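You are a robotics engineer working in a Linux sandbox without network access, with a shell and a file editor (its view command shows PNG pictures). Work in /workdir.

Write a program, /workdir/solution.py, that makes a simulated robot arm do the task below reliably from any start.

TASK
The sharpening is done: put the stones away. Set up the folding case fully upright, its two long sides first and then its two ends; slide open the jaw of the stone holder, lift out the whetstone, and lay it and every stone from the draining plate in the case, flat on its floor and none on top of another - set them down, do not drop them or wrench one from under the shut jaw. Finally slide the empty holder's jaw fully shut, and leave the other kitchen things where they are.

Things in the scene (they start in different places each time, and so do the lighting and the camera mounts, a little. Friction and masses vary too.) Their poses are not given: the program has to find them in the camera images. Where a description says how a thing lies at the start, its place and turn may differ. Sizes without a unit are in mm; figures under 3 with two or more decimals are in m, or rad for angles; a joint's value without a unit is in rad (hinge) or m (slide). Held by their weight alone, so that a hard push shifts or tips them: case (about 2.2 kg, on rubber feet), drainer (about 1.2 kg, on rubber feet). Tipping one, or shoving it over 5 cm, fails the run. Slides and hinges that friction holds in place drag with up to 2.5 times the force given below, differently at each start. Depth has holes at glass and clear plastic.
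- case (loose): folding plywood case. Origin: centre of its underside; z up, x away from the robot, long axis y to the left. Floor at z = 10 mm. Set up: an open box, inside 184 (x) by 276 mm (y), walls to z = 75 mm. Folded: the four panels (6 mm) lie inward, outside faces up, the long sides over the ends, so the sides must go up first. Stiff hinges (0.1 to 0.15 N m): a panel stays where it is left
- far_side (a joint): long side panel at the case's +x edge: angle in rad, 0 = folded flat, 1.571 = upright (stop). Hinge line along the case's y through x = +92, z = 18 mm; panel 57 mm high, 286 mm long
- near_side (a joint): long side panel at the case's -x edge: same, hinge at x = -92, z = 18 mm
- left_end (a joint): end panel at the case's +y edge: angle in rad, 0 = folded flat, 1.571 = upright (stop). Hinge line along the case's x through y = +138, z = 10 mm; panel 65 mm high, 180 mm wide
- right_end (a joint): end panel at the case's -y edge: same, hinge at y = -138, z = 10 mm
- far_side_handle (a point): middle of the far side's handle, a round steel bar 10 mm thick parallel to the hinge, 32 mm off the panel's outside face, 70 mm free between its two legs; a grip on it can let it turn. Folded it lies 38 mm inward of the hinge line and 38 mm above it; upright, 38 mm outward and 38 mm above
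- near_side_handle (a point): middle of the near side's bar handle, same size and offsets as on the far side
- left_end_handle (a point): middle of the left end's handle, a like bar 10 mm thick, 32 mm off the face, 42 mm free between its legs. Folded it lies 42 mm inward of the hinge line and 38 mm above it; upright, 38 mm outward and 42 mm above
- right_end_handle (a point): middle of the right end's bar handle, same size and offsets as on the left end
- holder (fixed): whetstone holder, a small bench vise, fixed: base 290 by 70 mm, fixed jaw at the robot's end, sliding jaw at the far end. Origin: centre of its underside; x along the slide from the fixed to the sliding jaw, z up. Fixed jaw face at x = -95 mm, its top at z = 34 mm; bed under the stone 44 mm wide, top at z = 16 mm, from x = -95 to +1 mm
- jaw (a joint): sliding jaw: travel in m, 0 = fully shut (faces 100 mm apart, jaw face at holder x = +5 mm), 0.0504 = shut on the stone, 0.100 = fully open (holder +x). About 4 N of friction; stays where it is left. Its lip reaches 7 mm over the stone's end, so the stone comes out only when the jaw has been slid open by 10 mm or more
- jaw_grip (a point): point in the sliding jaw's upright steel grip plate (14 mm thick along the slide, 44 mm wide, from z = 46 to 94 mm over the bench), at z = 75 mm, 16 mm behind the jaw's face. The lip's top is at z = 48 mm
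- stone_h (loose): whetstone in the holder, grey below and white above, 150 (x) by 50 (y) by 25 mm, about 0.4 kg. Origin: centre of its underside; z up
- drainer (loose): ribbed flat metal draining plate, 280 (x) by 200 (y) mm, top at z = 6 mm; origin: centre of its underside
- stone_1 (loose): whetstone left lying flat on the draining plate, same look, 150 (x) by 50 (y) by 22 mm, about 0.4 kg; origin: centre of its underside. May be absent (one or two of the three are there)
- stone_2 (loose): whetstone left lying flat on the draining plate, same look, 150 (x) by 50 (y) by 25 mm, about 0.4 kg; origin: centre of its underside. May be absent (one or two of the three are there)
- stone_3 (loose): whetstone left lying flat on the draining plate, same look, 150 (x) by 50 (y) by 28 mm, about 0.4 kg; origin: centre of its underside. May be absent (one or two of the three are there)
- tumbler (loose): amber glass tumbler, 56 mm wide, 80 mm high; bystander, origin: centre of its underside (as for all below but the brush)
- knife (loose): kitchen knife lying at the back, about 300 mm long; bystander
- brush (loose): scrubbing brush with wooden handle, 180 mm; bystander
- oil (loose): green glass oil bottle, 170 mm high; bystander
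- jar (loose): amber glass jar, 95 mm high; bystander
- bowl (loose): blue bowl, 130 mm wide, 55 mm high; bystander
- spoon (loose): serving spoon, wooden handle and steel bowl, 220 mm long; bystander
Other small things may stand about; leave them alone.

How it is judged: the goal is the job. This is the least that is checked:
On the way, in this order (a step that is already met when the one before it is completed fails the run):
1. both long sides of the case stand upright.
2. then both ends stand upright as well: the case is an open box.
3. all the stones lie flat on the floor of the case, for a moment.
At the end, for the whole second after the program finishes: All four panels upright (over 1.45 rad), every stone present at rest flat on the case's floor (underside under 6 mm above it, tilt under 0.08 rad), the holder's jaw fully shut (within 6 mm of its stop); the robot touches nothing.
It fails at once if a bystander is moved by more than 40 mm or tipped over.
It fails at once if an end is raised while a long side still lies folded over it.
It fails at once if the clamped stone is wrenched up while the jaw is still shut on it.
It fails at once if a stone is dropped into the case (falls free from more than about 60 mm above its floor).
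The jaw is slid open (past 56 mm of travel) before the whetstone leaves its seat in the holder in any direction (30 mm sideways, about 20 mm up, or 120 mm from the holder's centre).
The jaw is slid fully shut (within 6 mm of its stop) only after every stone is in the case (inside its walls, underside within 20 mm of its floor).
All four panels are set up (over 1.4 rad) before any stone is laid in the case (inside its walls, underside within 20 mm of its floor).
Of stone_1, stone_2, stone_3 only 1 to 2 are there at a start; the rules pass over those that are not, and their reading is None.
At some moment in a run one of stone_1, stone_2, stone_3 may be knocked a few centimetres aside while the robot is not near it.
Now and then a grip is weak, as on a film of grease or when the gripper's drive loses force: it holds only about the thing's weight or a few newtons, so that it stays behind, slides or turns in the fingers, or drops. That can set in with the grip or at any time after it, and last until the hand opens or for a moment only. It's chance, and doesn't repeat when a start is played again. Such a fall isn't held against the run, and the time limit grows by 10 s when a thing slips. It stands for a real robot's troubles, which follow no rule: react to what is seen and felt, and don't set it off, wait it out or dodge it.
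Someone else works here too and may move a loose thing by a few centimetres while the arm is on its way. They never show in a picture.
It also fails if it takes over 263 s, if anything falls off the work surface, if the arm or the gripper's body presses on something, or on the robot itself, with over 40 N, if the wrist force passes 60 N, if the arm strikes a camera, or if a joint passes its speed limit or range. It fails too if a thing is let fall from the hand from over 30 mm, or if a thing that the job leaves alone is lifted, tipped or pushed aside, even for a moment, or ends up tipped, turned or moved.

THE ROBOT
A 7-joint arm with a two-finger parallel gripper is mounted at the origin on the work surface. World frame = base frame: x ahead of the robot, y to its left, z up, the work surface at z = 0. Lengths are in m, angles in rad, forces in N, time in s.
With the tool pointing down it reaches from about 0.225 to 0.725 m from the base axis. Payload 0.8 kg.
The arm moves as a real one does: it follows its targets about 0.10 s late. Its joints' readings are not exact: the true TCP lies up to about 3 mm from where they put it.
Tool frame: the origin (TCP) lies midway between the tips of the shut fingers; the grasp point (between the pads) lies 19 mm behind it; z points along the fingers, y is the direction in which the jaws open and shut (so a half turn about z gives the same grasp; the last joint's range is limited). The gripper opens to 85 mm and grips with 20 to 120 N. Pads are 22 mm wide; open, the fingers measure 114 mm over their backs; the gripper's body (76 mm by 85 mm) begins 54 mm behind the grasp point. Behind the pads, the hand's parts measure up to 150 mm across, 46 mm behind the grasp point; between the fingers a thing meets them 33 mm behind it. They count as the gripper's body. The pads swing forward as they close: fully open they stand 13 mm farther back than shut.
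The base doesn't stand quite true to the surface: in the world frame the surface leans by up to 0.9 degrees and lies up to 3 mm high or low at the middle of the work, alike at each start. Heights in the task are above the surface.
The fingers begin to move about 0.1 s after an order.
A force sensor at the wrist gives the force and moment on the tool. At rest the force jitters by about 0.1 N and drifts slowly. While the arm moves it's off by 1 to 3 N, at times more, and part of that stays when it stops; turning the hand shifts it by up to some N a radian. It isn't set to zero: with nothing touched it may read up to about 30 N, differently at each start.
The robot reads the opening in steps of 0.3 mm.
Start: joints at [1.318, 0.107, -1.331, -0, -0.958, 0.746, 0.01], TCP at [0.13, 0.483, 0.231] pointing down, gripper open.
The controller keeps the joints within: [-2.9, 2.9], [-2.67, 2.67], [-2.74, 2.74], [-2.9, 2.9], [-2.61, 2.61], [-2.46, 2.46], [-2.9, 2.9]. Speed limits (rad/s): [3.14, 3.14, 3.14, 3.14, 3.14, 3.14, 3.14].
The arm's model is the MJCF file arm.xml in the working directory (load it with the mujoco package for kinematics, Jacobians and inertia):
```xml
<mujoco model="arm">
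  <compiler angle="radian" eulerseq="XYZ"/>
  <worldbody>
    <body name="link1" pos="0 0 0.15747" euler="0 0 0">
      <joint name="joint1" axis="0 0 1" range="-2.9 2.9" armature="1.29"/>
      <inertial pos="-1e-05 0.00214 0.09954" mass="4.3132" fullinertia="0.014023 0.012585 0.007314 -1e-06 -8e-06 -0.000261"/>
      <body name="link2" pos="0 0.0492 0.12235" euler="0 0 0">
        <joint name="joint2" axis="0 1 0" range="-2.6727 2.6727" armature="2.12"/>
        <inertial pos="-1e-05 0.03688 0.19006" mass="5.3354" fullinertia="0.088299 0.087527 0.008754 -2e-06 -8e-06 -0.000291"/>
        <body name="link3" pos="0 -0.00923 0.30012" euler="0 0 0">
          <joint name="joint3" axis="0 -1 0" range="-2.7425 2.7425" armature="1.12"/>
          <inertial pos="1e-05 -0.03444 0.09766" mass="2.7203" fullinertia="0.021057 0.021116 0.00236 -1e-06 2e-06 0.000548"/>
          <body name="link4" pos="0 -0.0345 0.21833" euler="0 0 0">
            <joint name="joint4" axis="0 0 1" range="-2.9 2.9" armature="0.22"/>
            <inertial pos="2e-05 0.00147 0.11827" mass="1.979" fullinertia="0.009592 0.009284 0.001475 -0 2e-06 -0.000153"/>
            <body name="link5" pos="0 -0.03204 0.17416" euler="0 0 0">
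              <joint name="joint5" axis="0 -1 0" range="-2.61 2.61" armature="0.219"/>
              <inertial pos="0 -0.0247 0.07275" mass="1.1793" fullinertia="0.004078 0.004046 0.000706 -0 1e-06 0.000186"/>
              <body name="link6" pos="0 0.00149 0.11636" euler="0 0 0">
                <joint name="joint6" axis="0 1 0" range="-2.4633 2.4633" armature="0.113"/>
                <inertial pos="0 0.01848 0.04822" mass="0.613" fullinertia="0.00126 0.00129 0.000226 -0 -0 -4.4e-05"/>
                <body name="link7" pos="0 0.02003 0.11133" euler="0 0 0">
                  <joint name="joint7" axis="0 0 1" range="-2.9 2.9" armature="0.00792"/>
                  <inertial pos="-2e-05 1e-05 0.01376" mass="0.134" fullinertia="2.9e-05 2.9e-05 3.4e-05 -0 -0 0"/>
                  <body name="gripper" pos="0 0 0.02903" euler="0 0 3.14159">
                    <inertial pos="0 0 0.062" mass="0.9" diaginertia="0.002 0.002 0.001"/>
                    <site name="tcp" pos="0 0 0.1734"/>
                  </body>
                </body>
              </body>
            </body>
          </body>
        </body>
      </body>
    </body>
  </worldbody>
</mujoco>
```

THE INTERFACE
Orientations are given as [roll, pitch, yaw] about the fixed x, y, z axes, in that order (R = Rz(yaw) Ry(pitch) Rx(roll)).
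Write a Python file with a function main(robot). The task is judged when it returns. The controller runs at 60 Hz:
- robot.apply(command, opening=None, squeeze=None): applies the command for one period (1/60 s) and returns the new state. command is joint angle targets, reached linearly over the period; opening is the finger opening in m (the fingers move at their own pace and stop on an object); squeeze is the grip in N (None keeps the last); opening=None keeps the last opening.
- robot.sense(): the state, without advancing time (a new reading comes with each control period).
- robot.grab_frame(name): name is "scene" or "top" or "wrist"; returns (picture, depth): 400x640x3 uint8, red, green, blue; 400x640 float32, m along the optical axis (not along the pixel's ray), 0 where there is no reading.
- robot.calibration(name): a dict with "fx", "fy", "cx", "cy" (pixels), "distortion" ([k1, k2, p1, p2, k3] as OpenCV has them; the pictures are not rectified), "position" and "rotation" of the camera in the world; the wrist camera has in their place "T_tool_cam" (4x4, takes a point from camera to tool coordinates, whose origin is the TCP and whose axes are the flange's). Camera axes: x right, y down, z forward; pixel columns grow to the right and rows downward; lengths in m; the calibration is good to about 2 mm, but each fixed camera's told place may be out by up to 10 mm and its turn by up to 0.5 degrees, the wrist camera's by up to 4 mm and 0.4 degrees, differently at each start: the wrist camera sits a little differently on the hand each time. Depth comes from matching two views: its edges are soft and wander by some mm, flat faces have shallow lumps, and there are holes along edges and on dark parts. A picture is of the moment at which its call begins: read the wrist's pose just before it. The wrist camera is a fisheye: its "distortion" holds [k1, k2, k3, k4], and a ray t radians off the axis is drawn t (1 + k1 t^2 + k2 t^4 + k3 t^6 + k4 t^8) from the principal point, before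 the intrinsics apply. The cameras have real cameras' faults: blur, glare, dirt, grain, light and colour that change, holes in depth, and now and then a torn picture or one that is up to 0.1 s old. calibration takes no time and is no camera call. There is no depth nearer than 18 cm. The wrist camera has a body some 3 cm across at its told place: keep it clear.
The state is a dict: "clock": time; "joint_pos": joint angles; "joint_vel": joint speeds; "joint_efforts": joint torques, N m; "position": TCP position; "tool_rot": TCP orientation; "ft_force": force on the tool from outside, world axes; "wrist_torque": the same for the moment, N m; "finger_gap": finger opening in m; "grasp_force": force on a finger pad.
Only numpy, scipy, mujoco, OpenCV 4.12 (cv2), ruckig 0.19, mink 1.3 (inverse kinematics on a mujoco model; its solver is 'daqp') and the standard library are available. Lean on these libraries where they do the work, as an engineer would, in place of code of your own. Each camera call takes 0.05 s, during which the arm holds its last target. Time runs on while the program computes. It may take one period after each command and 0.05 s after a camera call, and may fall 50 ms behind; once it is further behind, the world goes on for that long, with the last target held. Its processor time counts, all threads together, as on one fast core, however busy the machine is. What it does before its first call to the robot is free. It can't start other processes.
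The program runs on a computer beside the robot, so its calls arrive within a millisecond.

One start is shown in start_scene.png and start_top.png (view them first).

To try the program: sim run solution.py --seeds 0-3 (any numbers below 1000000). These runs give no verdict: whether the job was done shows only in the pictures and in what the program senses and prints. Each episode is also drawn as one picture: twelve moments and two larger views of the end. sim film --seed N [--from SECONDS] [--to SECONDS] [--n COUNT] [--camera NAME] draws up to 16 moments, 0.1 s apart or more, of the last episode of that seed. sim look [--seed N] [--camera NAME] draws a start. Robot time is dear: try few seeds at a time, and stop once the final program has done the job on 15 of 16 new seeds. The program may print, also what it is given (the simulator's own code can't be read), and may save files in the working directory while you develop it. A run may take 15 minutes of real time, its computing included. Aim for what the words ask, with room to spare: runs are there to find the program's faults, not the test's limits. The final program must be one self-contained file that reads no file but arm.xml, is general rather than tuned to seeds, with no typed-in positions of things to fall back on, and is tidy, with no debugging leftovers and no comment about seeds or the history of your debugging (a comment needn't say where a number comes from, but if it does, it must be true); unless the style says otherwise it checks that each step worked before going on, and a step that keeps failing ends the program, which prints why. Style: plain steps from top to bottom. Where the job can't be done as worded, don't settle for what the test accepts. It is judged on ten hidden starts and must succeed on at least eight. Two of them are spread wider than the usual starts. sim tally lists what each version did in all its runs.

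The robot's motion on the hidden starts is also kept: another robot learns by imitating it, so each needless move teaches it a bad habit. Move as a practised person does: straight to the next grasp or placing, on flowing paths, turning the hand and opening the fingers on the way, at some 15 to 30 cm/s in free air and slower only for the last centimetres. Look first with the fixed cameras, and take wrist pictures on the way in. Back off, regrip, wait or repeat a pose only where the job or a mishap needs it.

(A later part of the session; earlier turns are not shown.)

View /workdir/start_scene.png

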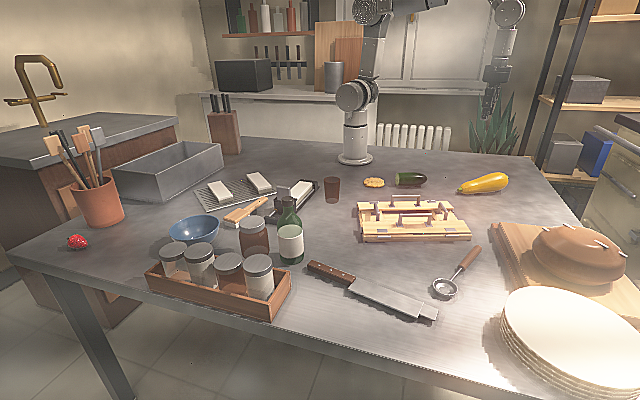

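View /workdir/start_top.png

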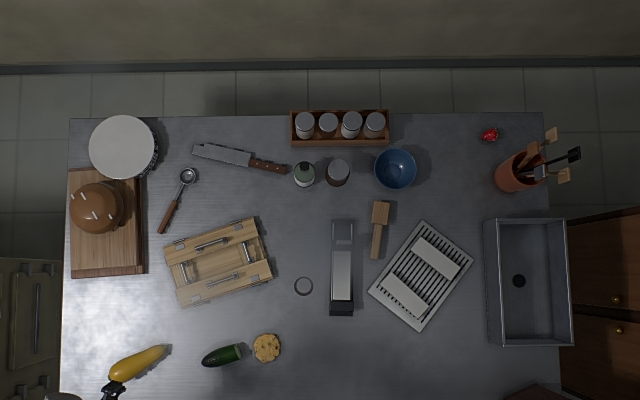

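```bash
cd /workdir; cp solution.py v1.py; cat > solution.py <<'E'
"""Set up the folding case, lay the whetstones in it and shut the holder's jaw.

Poses are in the bench frame, whose z = 0 plane is the work surface. A hand pose is
[x, y, z, yaw, pitch] of the TCP; at zero pitch the fingers point straight down at the surface.
The top camera finds the things; a wrist picture on the way in fixes each grasp and placing.
"""
from collections import namedtuple

import cv2
import mink
import mujoco
import numpy as np
from ruckig import InputParameter, Ruckig, Synchronization, Trajectory
from scipy.spatial.transform import Rotation

cv2.setNumThreads(1)
MODEL = mujoco.MjModel.from_xml_path("arm.xml")

MM = 1e-3
DT = 1 / 60
LAG = 0.1                                       # the arm follows its targets this late
TRAVEL, DESCENT, WORK, CREEP = 0.28, 0.16, 0.09, 0.025      # speeds, m/s
ACCELERATION, JERK = 1.0, 4.5
LEVER = 0.165                                   # a radian of turning takes as long as this much travel
CRUISE = 0.135                                  # TCP height: over the clutter, and within depth range
CELL = 0.004                                    # of the height maps

UPRIGHT = 1.49                                  # a panel's angle when it counts as set up
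JAW_ON_STONE, JAW_CLEAR, JAW_OPEN = 0.0504, 0.062, 0.078
FLOOR = 0.010                                   # of the case
WIDE, NARROW = 0.064, 0.057                     # finger openings round a stone
BAR_TAKE, BAR_HOLD, BAR_LEAVE = 0.030, 0.0095, 0.021        # and round a handle's bar


class Mishap(Exception):
    """A step did not work; it may be tried again."""


class GiveUp(Exception):
    """The job cannot go on."""


# ---------------------------------------------------------------- geometry

def frame(x=0.0, y=0.0, z=0.0, yaw=0.0, pitch=0.0):
    c, s, cp, sp = np.cos(yaw), np.sin(yaw), np.cos(pitch), np.sin(pitch)
    return np.array([[c * cp, -s, c * sp, x], [s * cp, c, s * sp, y], [-sp, 0, cp, z], [0, 0, 0, 1]])


def rigid(rotation, position):
    pose = np.eye(4)
    pose[:3, :3], pose[:3, 3] = rotation.as_matrix(), position
    return pose


def outer(pose, points):
    """Points given in the frame `pose`, in its parent frame."""
    return np.asarray(points) @ pose[:3, :3].T + pose[:3, 3]


def inner(pose, points):
    """Points given in the parent frame, in the frame `pose`."""
    return (np.asarray(points) - pose[:3, 3]) @ pose[:3, :3]


def covers(pose, points, half):
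    """Whether the points lie over a rectangle about the pose's origin."""
    return (np.abs(inner(pose, points)[..., :2]) < half).all(-1)


def yaw_of(pose):
    return np.arctan2(pose[1, 0], pose[0, 0])


def apart(pose, other):
    return np.linalg.norm((pose - other)[:2, 3])


def same_grasp(yaw, near):
    """Of the hand's turns that give the same grasp, the one closest to `near`."""
    return near + (yaw - near + np.pi / 2) % np.pi - np.pi / 2


def thin(points, count):
    return points[::len(points) // count + 1]


def ring(centre, radius, height, count=24):
    turn = np.linspace(0, 2 * np.pi, count, endpoint=False)
    return np.c_[centre[0] + radius * np.cos(turn), centre[1] + radius * np.sin(turn), np.full(count, height)]


def outline(pose, half_x, half_y):
    """Points all round a rectangle."""
    run, ones = np.linspace(-1, 1, 40), np.ones(40)
    unit = np.c_[np.r_[run, run, ones, -ones], np.r_[ones, -ones, run, run], np.zeros(160)]
    return outer(pose, unit * [half_x, half_y, 0])


# ---------------------------------------------------------------- shapes of the things, in mm

Solid = namedtuple("Solid", "pose half radius")     # a box, grown all round by the radius
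Panel = namedtuple("Panel", "outward hinge hinge_z height length bar bar_free hand_yaw")
PANELS = {
    "near side": Panel(np.pi, 92, 18, 57, 286, 38, 70, np.pi / 2),
    "far side": Panel(0.0, 92, 18, 57, 286, 38, 70, np.pi / 2),
    "left end": Panel(np.pi / 2, 138, 10, 65, 180, 42, 42, 0.0),
    "right end": Panel(-np.pi / 2, 138, 10, 65, 180, 42, 42, 0.0),
}
BAR_OFF = 38                                        # from the hinge line to the bar, square to the panel


def box(x0, x1, y0, y1, z0, z1, radius=0, on=np.eye(4)):
    low, high = np.array([x0, y0, z0]) * MM, np.array([x1, y1, z1]) * MM
    return Solid(on @ frame(*(low + high) / 2), (high - low) / 2, radius * MM)


def hinge_frame(panel, angle):
    """In the case's frame: y along the hinge, z up the panel, x out of its outside face."""
    return frame(yaw=panel.outward) @ frame(panel.hinge * MM, 0, panel.hinge_z * MM, pitch=angle - np.pi / 2)


def case_shape(angles):
    solids = [box(-98, 98, -144, 144, -30, 10)]
    for name, p in PANELS.items():
        on, leg = hinge_frame(p, angles[name]), p.bar_free / 2 + 5
        solids += [box(0, 6, -p.length / 2, p.length / 2, 0, p.height, on=on),
                   box(BAR_OFF, BAR_OFF, -leg, leg, p.bar, p.bar, 5, on),
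                   box(6, BAR_OFF, leg, leg, p.bar, p.bar, 5, on),
                   box(6, BAR_OFF, -leg, -leg, p.bar, p.bar, 5, on)]
    return solids


def holder_shape(travel, loaded):
    jaw = frame(x=travel)
    solids = [box(-125, 145, -35, 35, -30, 6), box(-125, -95, -35, 35, -30, 34),        # base, fixed jaw
              box(133, 145, -35, 35, -30, 20), box(-95, 1, -22, 22, -30, 16),           # end stop, bed
              box(-95, 133, -30, -30, 12, 12, 4), box(-95, 133, 30, 30, 12, 12, 4),     # guide rods
              box(-2, 30, -35, 35, -30, 48, on=jaw), box(14, 28, -22, 22, 40, 94, on=jaw)]
    return solids + [box(-95, 55, -25, 25, 16, 41)] * loaded


SURFACE = box(-999, 999, -999, 999, -99, 0)
STONE = [box(-75, 75, -25, 25, -60, 0)]             # a stone's pose is that of the middle of its top face
STONE_ON_PLATE = [box(-75, 75, -25, 25, 0, 31)]


def corners(solid):
    signs = np.array(np.meshgrid([-1, 1], [-1, 1], [-1, 1])).reshape(3, -1).T
    return outer(solid.pose, signs * (solid.half + solid.radius))


def distance(solids, points):
    """Signed distance of each point from the solids' surface, and its gradient."""
    poses = np.array([s.pose for s in solids], np.float32)
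    turns = poses[:, :3, :3]
    local = turns.transpose(0, 2, 1) @ (points.T.astype(np.float32) - poses[:, :3, 3:])
    over = np.abs(local) - np.array([s.half for s in solids], np.float32)[:, :, None]
    gaps = np.sqrt((np.maximum(over, 0) ** 2).sum(1)) + np.minimum(over.max(1), 0)
    gaps -= np.array([s.radius for s in solids], np.float32)[:, None]
    nearest, each = gaps.argmin(0), np.arange(len(points))
    over, local = over[nearest, :, each], local[nearest, :, each]
    most = over.max(1, keepdims=True)
    away = np.where(most > 0, np.maximum(over, 0), over == most) * np.sign(local)
    away /= np.linalg.norm(away, axis=1, keepdims=True) + 1e-12
    return gaps[nearest, each], np.einsum("nij,nj->ni", turns[nearest], away)


def clearance(hand, gap, obstacles, ahead=None):
    """Least sideways distance from the hand to the obstacle points that reach up to its parts.

    With `ahead`, the hand holds a stone whose middle lies that far along the hand's x.
    """
    local = inner(frame(*hand), obstacles)
    parts = [(0.0, (0, 0), (0.012, gap / 2 + 0.0145)),      # underside over the TCP, centre, half size
             (0.028, (0, 0), (0.014, gap / 2 + 0.024)),
             (0.042, (0, 0), (0.018, gap / 2 + 0.033)),
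             (0.070, (0, 0), (0.04, 0.072)),
             (0.127, (0.073, -0.022), (0.018, 0.018))]      # the camera
    if ahead is not None:
        parts.append((-0.012, (ahead, 0), (0.076, 0.026)))
    least = 1.0
    for underside, centre, half in parts:
        over = np.abs(local[local[:, 2] > underside - 3 * MM, :2] - centre) - half
        if len(over):
            least = min(least, (np.linalg.norm(over.clip(0), axis=1) + over.max(1).clip(max=0)).min())
    return least


def roomiest(choices, room, enough):
    """The first choice with enough room, or else the one with the most; and its room."""
    tried = []
    for choice in choices:
        tried.append((choice, room(choice)))
        if tried[-1][1] >= enough:
            break
    return max(tried, key=lambda entry: entry[1])


# ---------------------------------------------------------------- seeing

class Camera:
    """A depth camera, read at every `stride`-th pixel."""

    def __init__(self, robot, name, stride):
        self.robot, self.name, self.stride = robot, name, stride
        cal = robot.calibration(name)
        self.matrix = np.array([[cal["fx"], 0, cal["cx"]], [0, cal["fy"], cal["cy"]], [0, 0, 1]])
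        self.distortion = np.array(cal["distortion"], float)
        if name == "wrist":
            self.mount, undistort = np.array(cal["T_tool_cam"]), cv2.fisheye.undistortPoints
        else:
            self.mount = rigid(Rotation.from_euler("xyz", cal["rotation"]), cal["position"])
            undistort = cv2.undistortPoints
        pixels = np.dstack(np.meshgrid(np.arange(0.0, 640, stride), np.arange(0.0, 400, stride)))
        flat = undistort(pixels.reshape(-1, 1, 2), self.matrix, self.distortion).reshape(pixels.shape)
        self.rays = np.dstack([flat, np.ones(pixels.shape[:2])])

    def depth(self):
        return np.array(self.robot.grab_frame(self.name)[1][::self.stride, ::self.stride], np.float32)

    def scan(self, frames):
        """A fixed camera's points, averaged over some frames, and the rays that never gave a reading."""
        depths = np.array([self.depth() for _ in range(frames)])
        count = (depths > 0).sum(0)
        cloud = self.rays * (depths.sum(0) / np.maximum(count, 1))[..., None]
        return outer(self.mount, cloud[count > 0]), self.rays[count == 0] @ self.mount[:3, :3].T


class Picture:
    """A wrist depth picture as points in the bench frame."""

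    def __init__(self, camera, hand, levels):
        self.camera, self.hand, self.pose = camera, hand, hand @ camera.mount
        depth = camera.depth()
        self.depth = np.where(depth > 0, depth, cv2.medianBlur(depth, 3))
        self.cloud = outer(self.pose, camera.rays * self.depth[..., None])
        kernel = np.ones((3, 3), np.uint8)
        valid = cv2.erode(self.depth, kernel) > 0
        heights = self.cloud[..., 2].astype(np.float32)
        self.steps = np.where(valid, cv2.morphologyEx(heights, cv2.MORPH_GRADIENT, kernel), 1.0)

        # A stale picture from the rising or sinking hand shows the surface at the wrong height.
        low = heights[(self.steps < 3 * MM) & (np.abs(heights) < 0.02)]
        if len(low) > 2000:
            levels.append(np.percentile(low[::7], 10))
            off = levels[-1] - np.median(levels)
            self.cloud[..., 2] -= off - np.clip(off, -3 * MM, 3 * MM)
        self.edges = self.cloud[valid & (self.steps > 3 * MM)]
        self.flats = self.cloud[self.steps <= 3 * MM]
        self.faces = self.cloud[self.steps < 6 * MM]        # all but the smear along steep edges

    def sees_through(self, points):
        """Whether the camera reads a surface at or behind each point."""
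        local = inner(self.pose, points)
        pixels = cv2.fisheye.distortPoints((local[:, :2] / local[:, 2:]).reshape(-1, 1, 2),
                                           self.camera.matrix, self.camera.distortion)
        u, v = np.round(pixels.reshape(-1, 2).T / self.camera.stride).astype(int)
        rows, columns = self.depth.shape
        inside = (u >= 0) & (u < columns) & (v >= 0) & (v < rows)
        return inside & (self.depth[v.clip(0, rows - 1), u.clip(0, columns - 1)] > local[:, 2] - 3 * MM)

    def align(self, solids, pose, on_surface=True, scales=(6, 4, 3, 2, 2, 1.5, 1, 1, 1)):
        """Robust point-to-surface fit of a shape. Gives its pose and the share of the points it explains."""
        hull = np.concatenate([corners(s) for s in solids])
        centre, half = frame(*(hull.max(0) + hull.min(0)) / 2), np.ptp(hull, axis=0)[:2] / 2
        edges, flats = (thin(points[covers(pose @ centre, points, half + 0.012)], count)
                        for points, count in ((self.edges, 1300), (self.flats[::3], 700)))
        if len(flats) < 150:
            return pose, 0.0
        points, solids = np.concatenate([edges, flats]), solids + [SURFACE] * on_surface
        for scale in scales:
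            local = inner(pose, points)
            gaps, normals = distance(solids, local)
            jacobian = np.c_[normals, np.cross(local, normals)]
            weighted = jacobian.T / (1 + (gaps / (scale * MM)) ** 2) ** 2
            move = np.linalg.solve(weighted @ jacobian + np.diag([1] * 3 + [2e-3] * 3), weighted @ gaps)
            pose = pose @ rigid(Rotation.from_rotvec(move[3:]), move[:3])
        within = covers(pose @ centre, flats, half)
        explained = np.abs(distance(solids, inner(pose, flats))[0]) < 2.5 * MM
        return pose, (explained & within).sum() / max(within.sum(), 100)

    def stone_faces(self):
        """Rough poses of the flat patches that could be a stone's top, perhaps partly hidden."""
        for limit in (3.5 * MM, 1.8 * MM):      # the stricter limit parts a stone from what it touches
            raised = (self.steps < limit) & (self.cloud[..., 2] > 0.014)
            count, labels, stats, _ = cv2.connectedComponentsWithStats(np.uint8(raised), connectivity=4)
            for label in 1 + np.flatnonzero(stats[1:, cv2.CC_STAT_AREA] > 500):
                points = thin(self.cloud[labels == label], 800)
                spreads, axes = np.linalg.eigh(np.cov(points.T))
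                normal = axes[:, 0] * np.sign(axes[2, 0])
                plane = np.eye(4)
                plane[:3] = np.c_[axes[:, 2], np.cross(normal, axes[:, 2]), normal, points.mean(0)]
                middle, (length, width), turn = cv2.minAreaRect(np.float32(inner(plane, points)[:, :2]))
                if length < width:
                    length, width, turn = width, length, turn + 90
                if spreads[0] < (1.5 * MM) ** 2 and normal[2] > 0.7 and 0.08 < length < 0.16 and 0.034 < width < 0.056:
                    yield plane @ frame(*middle, 0, np.radians(turn))


class HeightMap:
    """Mean height of points on a square grid."""

    def __init__(self, points, centre, reach):
        self.size = np.round(2 * np.asarray(reach) / CELL * np.ones(2)).astype(int)
        corner = np.asarray(centre[:2]) - reach
        cells = np.round((points[:, :2] - corner) / CELL).astype(int)
        on = ((cells >= 0) & (cells < self.size)).all(1)
        flat = np.ravel_multi_index(cells[on].T, self.size)
        count = np.bincount(flat, minlength=self.size.prod()).reshape(self.size)
        total = np.bincount(flat, points[on, 2], self.size.prod()).reshape(self.size)
        self.height, self.known = np.float32(total / np.maximum(count, 1)), np.float32(count > 0)
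        self.cells = np.dstack([np.indices(self.size).transpose(1, 2, 0) * CELL + corner, self.height])

    def match(self, solids, yaws, ground=0.0, seen=0.3):
        """Rms height misfit of the shape, with a rim of ground round it, for each yaw and cell."""
        hulls = sorted((corners(s) for s in solids), key=lambda hull: hull[:, 2].max())
        rim = 4
        r = int(max(np.hypot(hull[:, 0], hull[:, 1]).max() for hull in hulls) / CELL + rim + 1)
        height = self.height.clip(0, 0.1)
        maps = [np.pad(self.known * height ** power, r) for power in range(3)]
        misfits = []
        for yaw in yaws:
            shape = np.full((2 * r + 1, 2 * r + 1), ground, np.float32)
            mask = np.zeros_like(shape)
            for hull in hulls:
                polygon = cv2.convexHull(np.int32(16 * (outer(frame(yaw=yaw), hull)[:, 1::-1] / CELL + r)))
                cv2.fillConvexPoly(shape, polygon, float(hull[:, 2].max()), shift=4)
                cv2.fillConvexPoly(mask, polygon, 1.0, shift=4)
            mask = cv2.dilate(mask, cv2.getStructuringElement(cv2.MORPH_ELLIPSE, (2 * rim + 1,) * 2))
            shape = cv2.GaussianBlur(shape, (0, 0), 1.2)
            count, ss, sh, hh = (cv2.matchTemplate(maps[k], mask * shape ** power, cv2.TM_CCORR)
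                                 for k, power in ((0, 0), (0, 2), (1, 1), (2, 0)))
            square = np.abs(ss - 2 * sh + hh) / np.maximum(count, 1)
            misfits.append(np.where(count > seen * mask.sum(), np.sqrt(square), 1.0))
        return np.array(misfits)

    def best(self, misfits, yaws):
        """The pose with the least misfit, and that misfit."""
        k, i, j = np.unravel_index(misfits.argmin(), misfits.shape)
        return frame(*self.cells[i, j, :2], 0.0, yaws[k]), misfits[k, i, j]


def fit_plane(points):
    """Slopes and offset of the work surface: the dominant plane among the points within reach."""
    points = points[::3]
    points = points[(np.abs(points - [0.475, 0, 0]) < [0.325, 0.55, 0.04]).all(1)]
    basis = np.c_[points[:, :2], np.ones(len(points))]
    plane = np.array([0, 0, np.median(points[:, 2])])
    for band in (15, 10, 6, 5, 4, 4):
        on = np.abs(basis @ plane - points[:, 2]) < band * MM
        plane = np.linalg.lstsq(basis[on], points[on, 2], rcond=None)[0]
    return plane


def panel_angle(points, panel, expected, lowest):
    """The panel's angle from points in the case's frame; the expected one if it is out of sight."""
    out, along, up = inner(hinge_frame(panel, np.pi / 2), points).T
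    radius = np.hypot(out, up)
    sector = (np.abs(along) < (panel.length / 2 - 14) * MM) & (radius > 0.02) & (radius < 0.068) & (up > 4 * MM)
    out, along, up = thin(np.c_[out, along, up][sector], 500).T
    angles = np.arange(lowest, np.pi / 2 + 0.05, 0.015)[:, None]
    off, high = out * np.sin(angles) + up * np.cos(angles), up * np.sin(angles) - out * np.cos(angles)
    bar = np.hypot(off - BAR_OFF * MM, high - panel.bar * MM) - 5 * MM
    bar[:, np.abs(along) > panel.bar_free / 2 * MM] = 1.0
    slab = np.maximum(np.abs(off - 3 * MM) - 3 * MM, high - panel.height * MM)
    score = np.exp(-(np.minimum(bar, slab) / (1.5 * MM)) ** 2).sum(1)
    score *= 1 + 0.3 * (np.abs(angles[:, 0] - expected) < 0.15)
    return float(angles[score.argmax(), 0]) if score.max() > 80 else expected


def jaw_travel(points):
    """The jaw's travel from points in the holder's frame: only the jaw stands higher than the stone."""
    jaw = points[(np.abs(points - [0.06, 0, 0.0715]) < [0.08, 0.033, 0.0255]).all(1)]
    if len(jaw) < 100:
        raise Mishap("the wrist camera does not show the holder's jaw")
    return float(np.percentile(jaw[:, 0], [1, 99]).mean() - 15.5 * MM)


class Scene:
    """What is known of the things on the bench."""

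    def __init__(self, robot):
        self.top, self.wrist = Camera(robot, "top", 1), Camera(robot, "wrist", 2)
        self.angles = dict.fromkeys(PANELS, 0.0)
        self.travel = JAW_ON_STONE
        self.waiting, self.laid = [], []        # the stones' poses; those laid are in the case's frame
        self.top_shift = np.zeros(3)            # the top camera's error, once the holder has shown it
        self.holder_fixed, self.case_view, self.levels = False, None, [0.0]

        points, blind = self.top.scan(3)
        self.top_plane = fit_plane(points)
        slope_x, slope_y, _ = (self.top_plane + fit_plane(Camera(robot, "scene", 2).scan(1)[0])) / 2
        self.bench = rigid(Rotation.from_rotvec([slope_y, -slope_x, 0]), [0, 0, -0.475 * slope_x])

        area = self.top_map(points, (0.5, 0.0), (0.38, 0.6))
        yaws = np.radians(np.arange(-54, 55, 6))
        self.case, case_misfit = area.best(area.match(case_shape(self.angles), yaws, seen=0.5), yaws)
        self.holder, holder_misfit = area.best(area.match(holder_shape(self.travel, True), yaws, seen=0.5), yaws)
        self.waiting = self.find_stones(area, 2)
        if max(case_misfit, holder_misfit) > 0.011 or not self.waiting:
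            raise Mishap("the top camera does not show the case, the holder and a stone on the plate")

        heights = cv2.medianBlur(area.height, 3)
        own = covers(self.holder, area.cells, [0.16, 0.045]) | covers(self.case, area.cells, [0.1, 0.15])
        self.tall = area.cells[(heights > 0.065) & (area.height < 0.19) & ~own]
        self.tumbler = self.tumbler_from_top = self.find_tumbler(blind, area, heights)

    # From the top camera

    def top_map(self, points, centre, reach):
        points[:, 2] -= points[:, :2] @ self.top_plane[:2] + self.top_plane[2]
        return HeightMap(points + self.top_shift, centre, reach)

    def find_stones(self, area, most):
        yaws = np.radians(np.arange(-90, 90, 9))
        misfits = area.match(STONE_ON_PLATE, yaws, ground=6 * MM, seen=0.5)
        misfits[:, covers(self.case, area.cells, [0.11, 0.15]) | covers(self.holder, area.cells, [0.15, 0.04])] = 1.0
        stones = []
        for _ in range(most):
            stone, misfit = area.best(misfits, yaws)
            if misfit < 8.5 * MM:
                stones.append(stone @ frame(z=0.031))
            # Another one lies beside it, on the same plate.
            misfits[:, covers(stone, area.cells, [0.1, 0.04]) | ~covers(stone, area.cells, 0.28)] = 1.0
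        return sorted(stones, key=lambda stone: apart(stone, self.case))

    def refresh_stones(self):
        """The stones still on the plate may have been knocked aside."""
        if self.waiting:
            middle = np.mean([stone[:3, 3] for stone in self.waiting], axis=0)
            stones = self.find_stones(self.top_map(self.top.scan(1)[0], middle, 0.24), len(self.waiting))
            if len(stones) == len(self.waiting):
                self.waiting = stones

    def find_tumbler(self, blind, area, heights):
        """Glass gives no depth: the tumbler's rim is a ring of holes with no lid inside it."""
        eye = self.top.mount[:3, 3]
        rim_height = 0.078 + self.top_plane @ [0.475, 0, 1]
        holes = HeightMap(eye + blind * (rim_height - eye[2]) / blind[:, 2:], (0.5, 0.0), (0.38, 0.6))
        radius = np.hypot(*(np.indices((23, 23)) - 11)) * CELL
        rim, blank = np.abs(radius - 0.026) < 0.003, (radius < 0.012) | (np.abs(radius - 0.04) < 0.003)
        score = cv2.filter2D(holes.known, -1, rim / rim.sum() - blank / blank.sum())
        score -= cv2.dilate(np.float32(heights > 0.08), np.ones((15, 15)))
        return area.cells[np.unravel_index(score.argmax(), score.shape)] * [1, 1, 0]

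    def obstacles(self):
        return np.concatenate([self.tall + self.top_shift, ring(self.tumbler, 0.028, 0.08)])

    # From the wrist camera

    def look(self, arm):
        picture = Picture(self.wrist, arm.measured_pose(), self.levels)
        self.track_tumbler(picture)
        return picture

    def track_tumbler(self, picture):
        """Move the tumbler to the nearest place at which the camera does not see through it."""
        body = np.concatenate([ring((0, 0), 0.026, 0.078, 12), ring((0, 0), 0.02, 0.012, 12)])
        if picture.sees_through(self.tumbler + body).sum() <= 1:
            return
        shifts = np.mgrid[-45:46:3, -45:46:3, :1].reshape(3, -1).T * MM
        through = picture.sees_through((self.tumbler + shifts[:, None] + body).reshape(-1, 3))
        misses = through.reshape(len(shifts), -1).sum(1)
        best = (0.01 * misses + np.linalg.norm(shifts, axis=1)).argmin()
        if misses[best] <= 2:
            self.tumbler = self.tumbler + shifts[best]

    @staticmethod
    def search(picture, solids, guess, turns):
        """Rough pose of a shape that lies within some centimetres of the guess."""
        area = HeightMap(picture.faces, guess[:3, 3], 0.22)
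        yaws = yaw_of(guess) + np.radians(turns)
        misfits = area.match(solids, yaws)
        misfits[:, ~covers(guess, area.cells, 0.07)] = 1.0
        return area.best(misfits, yaws)[0]

    def see_case(self, picture):
        contents = [box(-75, 75, -25, 25, -22, 0, on=stone) for stone in self.laid]
        shape = case_shape(self.angles) + contents
        fits = [picture.align(shape, self.case)] if self.case_view else []
        if not fits or fits[0][1] < 0.95:
            fits.append(picture.align(shape, self.search(picture, shape, self.case, np.arange(-18, 19, 6))))
        pose, _ = max(fits, key=lambda fit: fit[1])
        local = inner(pose, picture.faces[::2])
        lowest = 0.7 if self.laid else 0.0      # a stone's top is not to be taken for a folded panel
        angles = {name: panel_angle(local, panel, self.angles[name], lowest) for name, panel in PANELS.items()}
        pose, share = picture.align(case_shape(angles) + contents, pose, scales=(2, 1.5, 1, 1))
        if share < 0.7:
            raise Mishap("the wrist camera does not show the case")
        self.case, self.angles = pose, angles
        self.calibrate_wrist(picture.hand)

    def calibrate_wrist(self, hand):
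        """The case seems to shift as the hand turns over it: that shows the wrist camera's offset."""
        if self.case_view:
            earlier_hand, earlier_place = self.case_view
            turned = (earlier_hand - hand)[:2, :2]
            if abs(np.linalg.det(turned)) > 1:
                error = np.r_[np.linalg.solve(turned, earlier_place - self.case[:2, 3]), 0]
                if np.linalg.norm(error) < 7 * MM:      # more than that, and the case was moved
                    self.wrist.mount[:3, 3] -= error
                    self.case[:3, 3] -= hand[:3, :3] @ error
        self.case_view = (hand, self.case[:2, 3].copy())

    def see_holder(self, picture, loaded):
        pose = self.holder
        if not self.holder_fixed:
            pose = self.search(picture, holder_shape(self.travel, loaded), pose, [-6, 0, 6])
            pose, _ = picture.align(holder_shape(self.travel, loaded), pose)
        pose, share = picture.align(holder_shape(jaw_travel(inner(pose, picture.faces)), loaded), pose)
        if share < 0.6:
            raise Mishap("the wrist camera does not show the holder")
        self.travel = jaw_travel(inner(pose, picture.faces))
        if not self.holder_fixed:
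            self.top_shift = (pose - self.holder)[:3, 3] * [1, 1, 0]
            self.waiting = [frame(*self.top_shift) @ stone for stone in self.waiting]
            self.tumbler = self.tumbler_from_top + self.top_shift
            self.track_tumbler(picture)
            self.holder, self.holder_fixed = pose, True

    def see_stone(self, picture, guess):
        """The pose of the stone nearest to the guess, other than those laid or waiting their turn."""
        others = [self.case @ stone for stone in self.laid] + self.waiting
        faces = [face for face in picture.stone_faces() if apart(face, guess) < 0.2]
        for rough in sorted(faces, key=lambda face: apart(face, guess))[:4] + [guess]:
            stone, share = picture.align(STONE, rough, on_surface=False, scales=(6, 6, 4, 4, 3, 2, 2, 1.5, 1, 1))
            new = all(apart(stone, other) > min(0.03, apart(stone, guess)) for other in others)
            if new and share > 0.93 and stone[2, 3] > 0.017 and stone[2, 2] > 0.7:
                return stone
        raise Mishap("the wrist camera shows no stone lying face up there")

    def lies_in_case(self, stone):
        """Whether the stone lies flat on the case's floor."""
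        local = np.linalg.inv(self.case) @ stone
        return covers(self.case, stone[:3, 3], [0.075, 0.12]) and local[2, 3] < 0.043 and local[2, 2] > np.cos(0.05)


# ---------------------------------------------------------------- moving

Stroke = namedtuple("Stroke", "start end offset")


class Arm:
    """Moves the hand along a sum of overlapping, jerk-limited strokes, so that corners are rounded."""

    def __init__(self, robot, bench):
        self.robot, self.bench, self.state = robot, bench, robot.sense()
        self.joints = mink.Configuration(MODEL, np.array(self.state["joint_pos"]))
        self.reach = mink.FrameTask("tcp", "site", position_cost=1.0, orientation_cost=0.5)
        self.posture = mink.PostureTask(MODEL, cost=1e-3 * np.array([0, 1, 1, 3, 1, 1, 0]))
        self.posture.set_target(self.joints.q)
        self.limits = [mink.ConfigurationLimit(MODEL, min_distance_from_limits=0.04),
                       mink.VelocityLimit(MODEL, {f"joint{k}": 2.6 for k in range(1, 8)})]
        pose = self.measured_pose()
        self.rest = np.r_[pose[:3, 3], yaw_of(pose), 0]
        self.first_lean = Rotation.from_matrix(self.tool(self.rest)[:3, :3].T @ pose[:3, :3]).as_rotvec()
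        self.time, self.strokes, self.forces = 0.0, [], [self.state["ft_force"]]
        self.opening = self.squeeze = None
        self.least_gap = None       # while something is gripped: below this opening it is gone
        self.ahead = None           # while a stone is held: where its middle is along the hand's x

    @staticmethod
    def tool(hand):
        return frame(*hand) @ np.diag([1.0, -1, -1, 1])

    def measured_pose(self):
        state = self.robot.sense()
        return np.linalg.inv(self.bench) @ rigid(Rotation.from_euler("xyz", state["tool_rot"]), state["position"])

    def position(self):
        return inner(self.bench, self.state["position"])

    def force(self, periods=3):
        return np.mean(self.forces[-periods:], axis=0)

    def planned(self, time=np.inf):
        """The hand's target at a time; by default, after all strokes."""
        return self.rest + sum(s.offset(min(time, s.end) - s.start) for s in self.strokes if time > s.start)

    def step(self):
        self.time += DT
        self.rest = self.rest + sum(s.offset(s.end - s.start) for s in self.strokes if s.end <= self.time)
        self.strokes = [s for s in self.strokes if s.end > self.time]
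        lean = rigid(Rotation.from_rotvec(self.first_lean * np.exp(-(self.time / 0.5) ** 2)), np.zeros(3))
        self.reach.set_target(mink.SE3.from_matrix(self.bench @ self.tool(self.planned(self.time)) @ lean))
        rates = mink.solve_ik(self.joints, [self.reach, self.posture], DT, "daqp", 1e-7, limits=self.limits)
        self.joints.integrate_inplace(rates, DT)
        self.state = self.robot.apply(self.joints.q, self.opening, self.squeeze)
        self.forces = self.forces[-30:] + [self.state["ft_force"]]
        if self.least_gap and self.state["finger_gap"] < self.least_gap:
            self.least_gap = self.ahead = None
            self.brake()
            raise Mishap("the grip slipped")

    def run(self, until, stop=lambda: False):
        """Go on up to a time. Tells whether `stop` came true before it."""
        while self.time < until:
            self.step()
            if stop():
                return True
        return False

    def settle(self):
        self.run(max([s.end for s in self.strokes], default=self.time) + LAG)

    def follow(self, path, length, speed, start=0.0):
        """Add a stroke along path(0..1), an offset of the hand. Gives the time at which it ends."""
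        start, length = max(start, self.time), max(length, 1e-5)
        goal, profile = InputParameter(1), Trajectory(1)
        goal.target_position = [length]
        goal.max_velocity, goal.max_acceleration, goal.max_jerk = [speed], [ACCELERATION], [JERK]
        Ruckig(1).calculate(goal, profile)
        self.strokes.append(Stroke(start, start + profile.duration, lambda t: path(profile.at_time(t)[0][0] / length)))
        return start + profile.duration

    def shift(self, offset, speed, start=0.0):
        """Add a straight stroke; the offset may leave out the turns."""
        offset = np.r_[offset, 0, 0][:5]
        length = max(np.linalg.norm(offset[:3]), LEVER * np.linalg.norm(offset[3:]))
        return self.follow(lambda s: s * offset, length, speed, start)

    def redirect(self, hand, speed):
        """Swing from the present motion into a move to the hand pose. Gives the time at which it ends."""
        here, soon, later = (self.planned(self.time + k * 1e-3) for k in range(3))
        goal, profile = InputParameter(5), Trajectory(5)
        goal.current_velocity = (soon - here) / 1e-3
        goal.current_acceleration = (later - 2 * soon + here) / 1e-6
        goal.target_position = hand - here
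        scale = np.array([1, 1, 1, 1 / LEVER, 1 / LEVER])
        goal.max_velocity, goal.max_acceleration, goal.max_jerk = speed * scale, ACCELERATION * scale, JERK * scale
        goal.synchronization = Synchronization.No
        Ruckig(5).calculate(goal, profile)
        self.rest = here
        self.strokes = [Stroke(self.time, self.time + profile.duration, lambda t: np.array(profile.at_time(t)[0]))]
        return self.time + profile.duration

    def brake(self, duration=0.25):
        here = self.planned(self.time)
        speed = (self.planned(self.time + DT) - here) / DT
        self.rest = here
        self.strokes = [Stroke(self.time, self.time + duration, lambda t: speed * (t - t * t / (2 * duration)))]

    def stay(self, duration=0.12):
        """Stop, and take the target back to where the hand is, so that it does not spring on when freed."""
        self.rest = self.planned(self.time)
        back = np.r_[0.85 * (self.position() - self.rest[:3]), 0, 0]
        self.strokes = [Stroke(self.time, self.time + duration, lambda t: back * t / duration)]
        self.run(self.time + duration)

    def grip(self, width, squeeze, opening=0.0):
        """Close on a thing. With an opening just under its width the hold is light."""
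        self.opening, self.squeeze = opening, squeeze
        firm = 1.0 if opening else 15.0
        if not self.run(self.time + 0.8, lambda: self.state["grasp_force"] > firm
                        and abs(self.state["finger_gap"] - width) < 2.5 * MM):
            raise Mishap("the fingers got no hold")
        self.least_gap = width - 6 * MM

    def release(self, opening):
        loose = min(self.state["finger_gap"] + 4 * MM, opening - MM)
        self.opening, self.least_gap, self.ahead = opening, None, None
        self.run(self.time + 0.6, lambda: self.state["finger_gap"] > loose)


def approach(arm, scene, hand, hover, opening=None, cruise=CRUISE):
    """Rise, cross to the hand pose and start down to the height `hover`. Gives a picture from the way in."""
    here, obstacles = arm.planned(), scene.obstacles()
    way = np.linspace(here, hand, int(np.linalg.norm((hand - here)[:2]) / 0.04) + 2)
    obstacles = obstacles[np.linalg.norm(obstacles[:, None, :2] - way[:, :2], axis=2).min(1) < 0.15]
    while cruise < 0.21 and any(clearance([x, y, cruise - 0.01, yaw], WIDE, obstacles, arm.ahead) < 0.018
                                for x, y, _, yaw, _ in way):
        cruise += 0.015
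    if here[2] < cruise - 5 * MM:
        risen = arm.shift([0, 0, cruise - here[2]], TRAVEL)
        crossed = arm.shift((hand - here) * [1, 1, 0, 1, 1], TRAVEL, risen - 0.45)
        crossed = max(crossed, risen + 0.1)
        arm.run(risen - 0.35)
    else:
        crossed = arm.shift(np.r_[hand[:2], cruise, hand[3:]] - here, TRAVEL)
    if opening is not None:
        arm.opening = opening
    arm.shift([0, 0, hover - cruise], DESCENT, crossed - 0.22)
    arm.run(crossed + 0.06)
    return scene.look(arm)


def descend(arm, hand, early=LAG):
    """Line up with the hand pose and go down to it, stopping if something is in the way."""
    hover = arm.planned()
    if np.linalg.norm((hand - hover) * [1, 1, 0, 0.08, 0.08]) > 7 * MM:
        arm.run(arm.redirect(np.r_[hand[:2], hover[2], hand[3:]], DESCENT) - 0.35)
    down = arm.redirect(hand, DESCENT)
    free = arm.force(30)
    if arm.run(down - early, lambda: np.linalg.norm(arm.force() - free) > 10):
        arm.stay()
        raise Mishap("the hand met something on its way down")


def feel_for_stop(arm, direction, reach, rise, expected):
    """Creep on until the force against the hand rises, near the expected place. Tells whether it did."""
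    end = arm.shift(direction * reach, CREEP)
    lowest = np.inf

    def stopped():
        nonlocal lowest
        lowest = min(lowest, -arm.force(10) @ direction)
        return (arm.position() - expected) @ direction > -5 * MM and -arm.force() @ direction > lowest + rise

    felt = arm.run(end + LAG, stopped)
    arm.stay()
    return felt


def attempt(step, arm, scene, tries=4):
    """Do a step. After a mishap let go, unless a stone is in the hand, and do it again."""
    for _ in range(tries):
        try:
            return step(arm, scene)
        except Mishap as mishap:
            reason = mishap
            print(f"{arm.state['clock']:.1f} s, {step.__name__}: {reason}")
            if arm.ahead is None:
                arm.release(min(arm.state["finger_gap"] + 0.011, 0.075))
    raise GiveUp(f"{step.__name__} failed {tries} times, last because {reason}")


# ---------------------------------------------------------------- the case

def handle_grasp(scene, panel, angle, along=0.0):
    """Hand pose with the bar just behind the fingertips."""
    bar = outer(scene.case @ hinge_frame(panel, angle), [BAR_OFF * MM, along, panel.bar * MM])
    return np.r_[bar - [0, 0, 0.011], yaw_of(scene.case) + panel.hand_yaw, 0]


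def swing_panel(arm, scene, name, along, end):
    """Take the bar lightly, so that it can turn between the pads, and lead it round the hinge."""
    panel, start = PANELS[name], scene.angles[name]
    hand = handle_grasp(scene, panel, start, along)
    descend(arm, hand)
    arm.grip(0.010, 20, BAR_HOLD)
    scene.angles[name] = min(end, UPRIGHT - 0.1)
    return arm.follow(lambda s: handle_grasp(scene, panel, start + s * (end - start), along) - hand,
                      (end - start) * 0.055, WORK)


def push_panel(arm, scene, name):
    """Push a half-raised panel upright from inside the case, with shut fingers."""
    panel = PANELS[name]

    def inside(angle, gap):
        inward = panel.height * MM * np.cos(angle) + 0.012 + gap
        tip = outer(scene.case @ frame(yaw=panel.outward), [panel.hinge * MM - inward, 0, 0.055])
        return np.r_[tip, yaw_of(scene.case) + panel.hand_yaw, 0]

    scene.see_case(approach(arm, scene, inside(scene.angles[name], 0.012), 0.09, 0.0, cruise=0.125))
    descend(arm, inside(scene.angles[name], 0.012))
    outward = (scene.case @ frame(yaw=panel.outward))[:3, 0]
    arm.run(arm.shift(inside(np.pi / 2, 0.006) - arm.planned(), WORK) - 0.2)
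    felt = feel_for_stop(arm, outward, 0.025, 5, inside(np.pi / 2, 0.0)[:3])
    arm.shift(-0.008 * outward, WORK)
    return felt


def raise_panel(arm, scene, name):
    panel = PANELS[name]
    picture = approach(arm, scene, handle_grasp(scene, panel, scene.angles[name]), 0.088, BAR_TAKE, cruise=0.125)
    scene.see_case(picture)
    if name.endswith("end") and min(scene.angles["near side"], scene.angles["far side"]) < UPRIGHT:
        raise Mishap("a long side is not upright")
    if scene.angles[name] > UPRIGHT:
        return

    # The handle ends up outside the case, where the hand has to keep clear of the kitchen things.
    obstacles, play = scene.obstacles(), (panel.bar_free / 2 - 16) * MM
    along, room = roomiest(play * np.array([0, -0.5, 0.5, -1, 1]), enough=0.018,
                           room=lambda a: clearance(handle_grasp(scene, panel, np.pi / 2, a), BAR_LEAVE, obstacles))
    if room > 5 * MM:
        arm.run(swing_panel(arm, scene, name, along, np.pi / 2 - 0.04) - 0.2)
        upright = handle_grasp(scene, panel, np.pi / 2, along)[:3]
        onward = handle_grasp(scene, panel, np.pi / 2 + 0.05, along)[:3] - upright
        felt = feel_for_stop(arm, onward / np.linalg.norm(onward), 0.02, 4, upright) and arm.state["grasp_force"] > 0.5
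        arm.release(BAR_LEAVE)
    else:
        if scene.angles[name] < 0.95:
            arm.run(swing_panel(arm, scene, name, along, 1.1) + LAG)
            arm.release(BAR_LEAVE)
        felt = push_panel(arm, scene, name)
    if not felt:
        raise Mishap(f"the {name} was not felt to reach its stop")
    scene.angles[name] = np.pi / 2


def set_up_case(arm, scene):
    for name in PANELS:
        if scene.angles[name] < UPRIGHT:
            raise_panel(arm, scene, name)


# ---------------------------------------------------------------- the holder's jaw

def jaw_grasp(scene, travel):
    return np.r_[outer(scene.holder, [0.021 + travel, 0, 0.066]), yaw_of(scene.holder), 0]


def take_jaw(arm, scene, loaded):
    picture = approach(arm, scene, jaw_grasp(scene, scene.travel), 0.112, WIDE, cruise=0.15)
    scene.see_holder(picture, loaded)
    descend(arm, jaw_grasp(scene, scene.travel))
    arm.grip(0.044, 50)


def open_jaw(arm, scene):
    """Ends over the whetstone, with the picture that shows it free."""
    take_jaw(arm, scene, loaded=True)
    arm.run(arm.shift(jaw_grasp(scene, JAW_OPEN) - arm.planned(), WORK))
    arm.release(WIDE)
    scene.travel = JAW_OPEN
    scene.stone = scene.holder @ frame(-0.02, 0, 0.041)
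    picture = approach(arm, scene, stone_grasp(scene, scene.stone), 0.105)
    scene.see_holder(picture, loaded=True)
    if scene.travel < JAW_CLEAR:
        raise Mishap("the jaw's lip is not clear of the stone")
    scene.picture = picture


def shut_jaw(arm, scene):
    take_jaw(arm, scene, loaded=False)
    arm.run(arm.shift(jaw_grasp(scene, 0.003) - arm.planned(), WORK + 0.02) - 0.2)
    feel_for_stop(arm, -scene.holder[:3, 0], 0.025, 7, jaw_grasp(scene, 0.002)[:3])
    arm.release(WIDE)
    arm.run(arm.shift([0, 0, 0.075], TRAVEL) + LAG)
    scene.see_holder(scene.look(arm), loaded=False)
    if scene.travel > 3 * MM:
        raise Mishap("the jaw is not shut")


# ---------------------------------------------------------------- the stones

def stone_grasp(scene, stone, along=0.0):
    """Hand pose across the stone, turned the way that is nearer to how it will be laid."""
    yaw = same_grasp(yaw_of(stone), (yaw_of(scene.case) + np.arctan2(stone[1, 3], stone[0, 3])) / 2)
    pitch = np.arcsin(-stone[2, 0]) * np.cos(yaw - yaw_of(stone))
    return np.r_[outer(stone, [along, 0, -0.018]), yaw, pitch]


def find_stone(arm, scene):
    """Go to where the stone is thought to be. Gives a picture from right above it."""
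    for cruise in (CRUISE, CRUISE, 0.2, CRUISE):
        hand = stone_grasp(scene, scene.stone) * [1, 1, 1, 1, 0]
        picture = scene.picture or approach(arm, scene, hand, cruise - 0.03, WIDE, cruise)
        guess, scene.picture = scene.stone, None
        if covers(scene.case, guess[:3, 3], [0.13, 0.18]):
            scene.see_case(picture)
        try:
            scene.stone = scene.see_stone(picture, guess)
        except Mishap:
            continue
        if apart(scene.stone, guess) < 0.035 and cruise == CRUISE:
            return picture
    raise Mishap("the wrist camera shows no stone lying face up where it should be")


def choose_grasp(scene, picture):
    """Hand pose and finger opening that keep clear of what lies about the stone, and the room they have."""
    stone, faces = scene.stone, picture.faces
    about = covers(stone, faces, 0.13) & ~covers(stone, faces, [0.08, 0.03]) & (inner(stone, faces)[:, 2] > -0.014)
    walls = outline(scene.case @ frame(z=0.075), 0.092, 0.138)
    obstacles = np.concatenate([scene.obstacles(), walls, thin(faces[about], 1500)])
    choices = [(stone_grasp(scene, stone, along * MM), gap)
               for along in (0, -15, 15, -30, 30, -45, 45) for gap in (WIDE, NARROW)]
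    (hand, gap), room = roomiest(choices, lambda choice: clearance(*choice, obstacles), enough=6 * MM)
    return hand, gap, room


def pick_stone(arm, scene, hand, gap):
    arm.opening = gap
    descend(arm, hand)
    arm.grip(0.050, 70)
    arm.ahead = inner(frame(*hand), scene.stone[:3, 3])[0]
    if covers(scene.holder, scene.stone[:3, 3], [0.05, 0.02]):
        arm.shift(5 * MM * scene.holder[:3, 0], WORK)       # off the fixed jaw's face as it rises


def choose_place(scene, ahead):
    """Where in the case the stone goes: across it, from left to right, with room for the fingers between."""
    obstacles = np.concatenate([outline(frame(z=0.075), 0.092, 0.138)]
                               + [outline(stone, 0.075, 0.025) for stone in scene.laid])
    row = (0.071, 0.0, -0.071) if len(scene.laid) + len(scene.waiting) > 1 else (0.045, -0.045)
    places = [frame(0, y, FLOOR) for y in row]
    places += [frame(0, y, FLOOR, yaw) for yaw in (0, -0.15, 0.15, -0.3, 0.3) for y in np.arange(0.072, -0.073, -0.008)]

    def room(place):
        if any(covers(stone, place[:3, 3], [0.1, 0.05]) for stone in scene.laid):
            return -1.0
        return clearance(np.r_[outer(place, [-ahead, 0, 0.008]), yaw_of(place)], NARROW, obstacles, ahead)

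    place, room_there = roomiest(places, room, enough=0.0)
    if room_there < -6 * MM:
        raise GiveUp("a stone that fell into the case leaves no room for the next")
    return place


def lay_stone(arm, scene):
    place = choose_place(scene, arm.ahead)

    def over_place(height):
        spot = scene.case @ place
        return np.r_[outer(spot, [-arm.ahead, 0, 0.007 + height]), yaw_of(spot), 0]

    expected = scene.case
    scene.see_case(approach(arm, scene, over_place(0), 0.105, cruise=0.14))
    if apart(scene.case, expected) > 3 * MM:        # it was moved, or the picture was stale
        arm.run(arm.redirect(np.r_[over_place(0)[:2], 0.125, over_place(0)[3:]], DESCENT) + LAG)
        scene.see_case(scene.look(arm))
    try:
        descend(arm, over_place(0.010), early=0.2)
        feel_for_stop(arm, np.array([0, 0, -1.0]), 0.02, 4.5, over_place(0.02)[:3])
    except Mishap:
        # A stone that has sunk or turned in the fingers meets the floor early.
        if arm.ahead is None or arm.position()[2] > over_place(0.022)[2]:
            raise
    scene.stone = scene.case @ place @ frame(z=0.025)
    arm.release(NARROW)
    scene.refresh_stones()
    arm.run(arm.shift([0, 0, CRUISE - arm.planned()[2]], TRAVEL) - 0.22)
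    scene.stone = scene.see_stone(scene.look(arm), scene.stone)
    if not scene.lies_in_case(scene.stone):
        raise Mishap("the stone does not lie flat in the case")


def put_stone_away(arm, scene):
    if arm.ahead is None:
        picture = find_stone(arm, scene)
        hand, gap, room = choose_grasp(scene, picture)
        last = not scene.waiting
        if scene.lies_in_case(scene.stone) and (last or room < 0):      # it fell in, and may stay as it lies
            scene.laid.append(np.linalg.inv(scene.case) @ scene.stone)
            return
        pick_stone(arm, scene, hand, gap)
    ahead = arm.ahead
    try:
        lay_stone(arm, scene)
    except Mishap:
        if arm.state["finger_gap"] < 0.045:         # it fell: look for it under the hand
            x, y, _, yaw, _ = arm.planned(arm.time)
            scene.stone = frame(*(arm.position()[:2] + [x, y]) / 2, 0.03, yaw) @ frame(ahead)
        raise
    scene.laid.append(np.linalg.inv(scene.case) @ scene.stone)


# ---------------------------------------------------------------- the job

def survey(robot):
    for _ in range(3):
        try:
            return Scene(robot)
        except Mishap as mishap:
            reason = mishap
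    raise GiveUp(reason)


def main(robot):
    try:
        scene = survey(robot)
        arm = Arm(robot, scene.bench)
        attempt(set_up_case, arm, scene, tries=6)
        attempt(open_jaw, arm, scene)
        attempt(put_stone_away, arm, scene, tries=5)
        while scene.waiting:
            scene.stone = scene.waiting.pop(0)
            attempt(put_stone_away, arm, scene, tries=5)
        attempt(set_up_case, arm, scene)        # only moves if a panel was seen to have been knocked in
        attempt(shut_jaw, arm, scene)
        print(f"Done: {len(scene.laid)} stones lie in the case and the jaw is shut.")
    except GiveUp as reason:
        print(f"Stopped: {reason}.")
E
cat > hook.py <<'E'
import numpy as np, os
from scipy.spatial.transform import Rotation
def P(p): return '%s %s'%((p[:3,3]*1000).round(1),np.degrees(Rotation.from_matrix(p[:3,:3]).as_euler('xyz')).round(1))
def install(S,rec):
    def wrap(o,n,f):
        g=getattr(o,n)
        def w(*a,**k):
            r=g(*a,**k); t=f(r,*a,**k)
            if t: S.print('   ',n,t)
            return r
        w.__name__=n; setattr(o,n,w)
    last={}
    wrap(S.Picture,'align',lambda r,*a,**k:last.update(share=round(r[1],2)))
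    wrap(S.Scene,'see_case',lambda r,s,p:f"{P(s.case)} {last['share']} {np.degrees(list(s.angles.values())).round()}")
    wrap(S.Scene,'see_holder',lambda r,s,p,loaded:f"{P(s.holder)} {last['share']} travel {s.travel*1000:.1f} mount {(s.wrist.mount[:2,3]*1000).round(1)} tumb {(S.inner(s.case,s.tumbler)[:2]*1000).round()} {(S.inner(s.holder,s.tumbler)[:2]*1000).round()}")
    wrap(S.Scene,'see_stone',lambda r,s,p,g:f"{P(np.linalg.inv(s.case)@r) if s.lies_in_case(r) else P(r)} {last['share']} off {S.apart(r,g)*1000:.0f} in={s.lies_in_case(r)}")
    wrap(S,'roomiest',lambda r,c,*a,**k:f"{r[1]*1000:.0f} #{[i for i,x in enumerate(c) if x is r[0] or (np.isscalar(x) and x==r[0])][0]}" if r[1]<.025 else None)
    wrap(S,'feel_for_stop',lambda r,arm,d,reach,rise,e:f"{r} {(arm.position()-e)@d*1000:.1f} gf {arm.state['grasp_force']:.1f}" if not r or rise>4 else None)
    if os.path.exists('/workdir/fault.py'):
        import fault; fault.install(S,rec)
E
sim run dev.py --seeds 3,10,11,2
```

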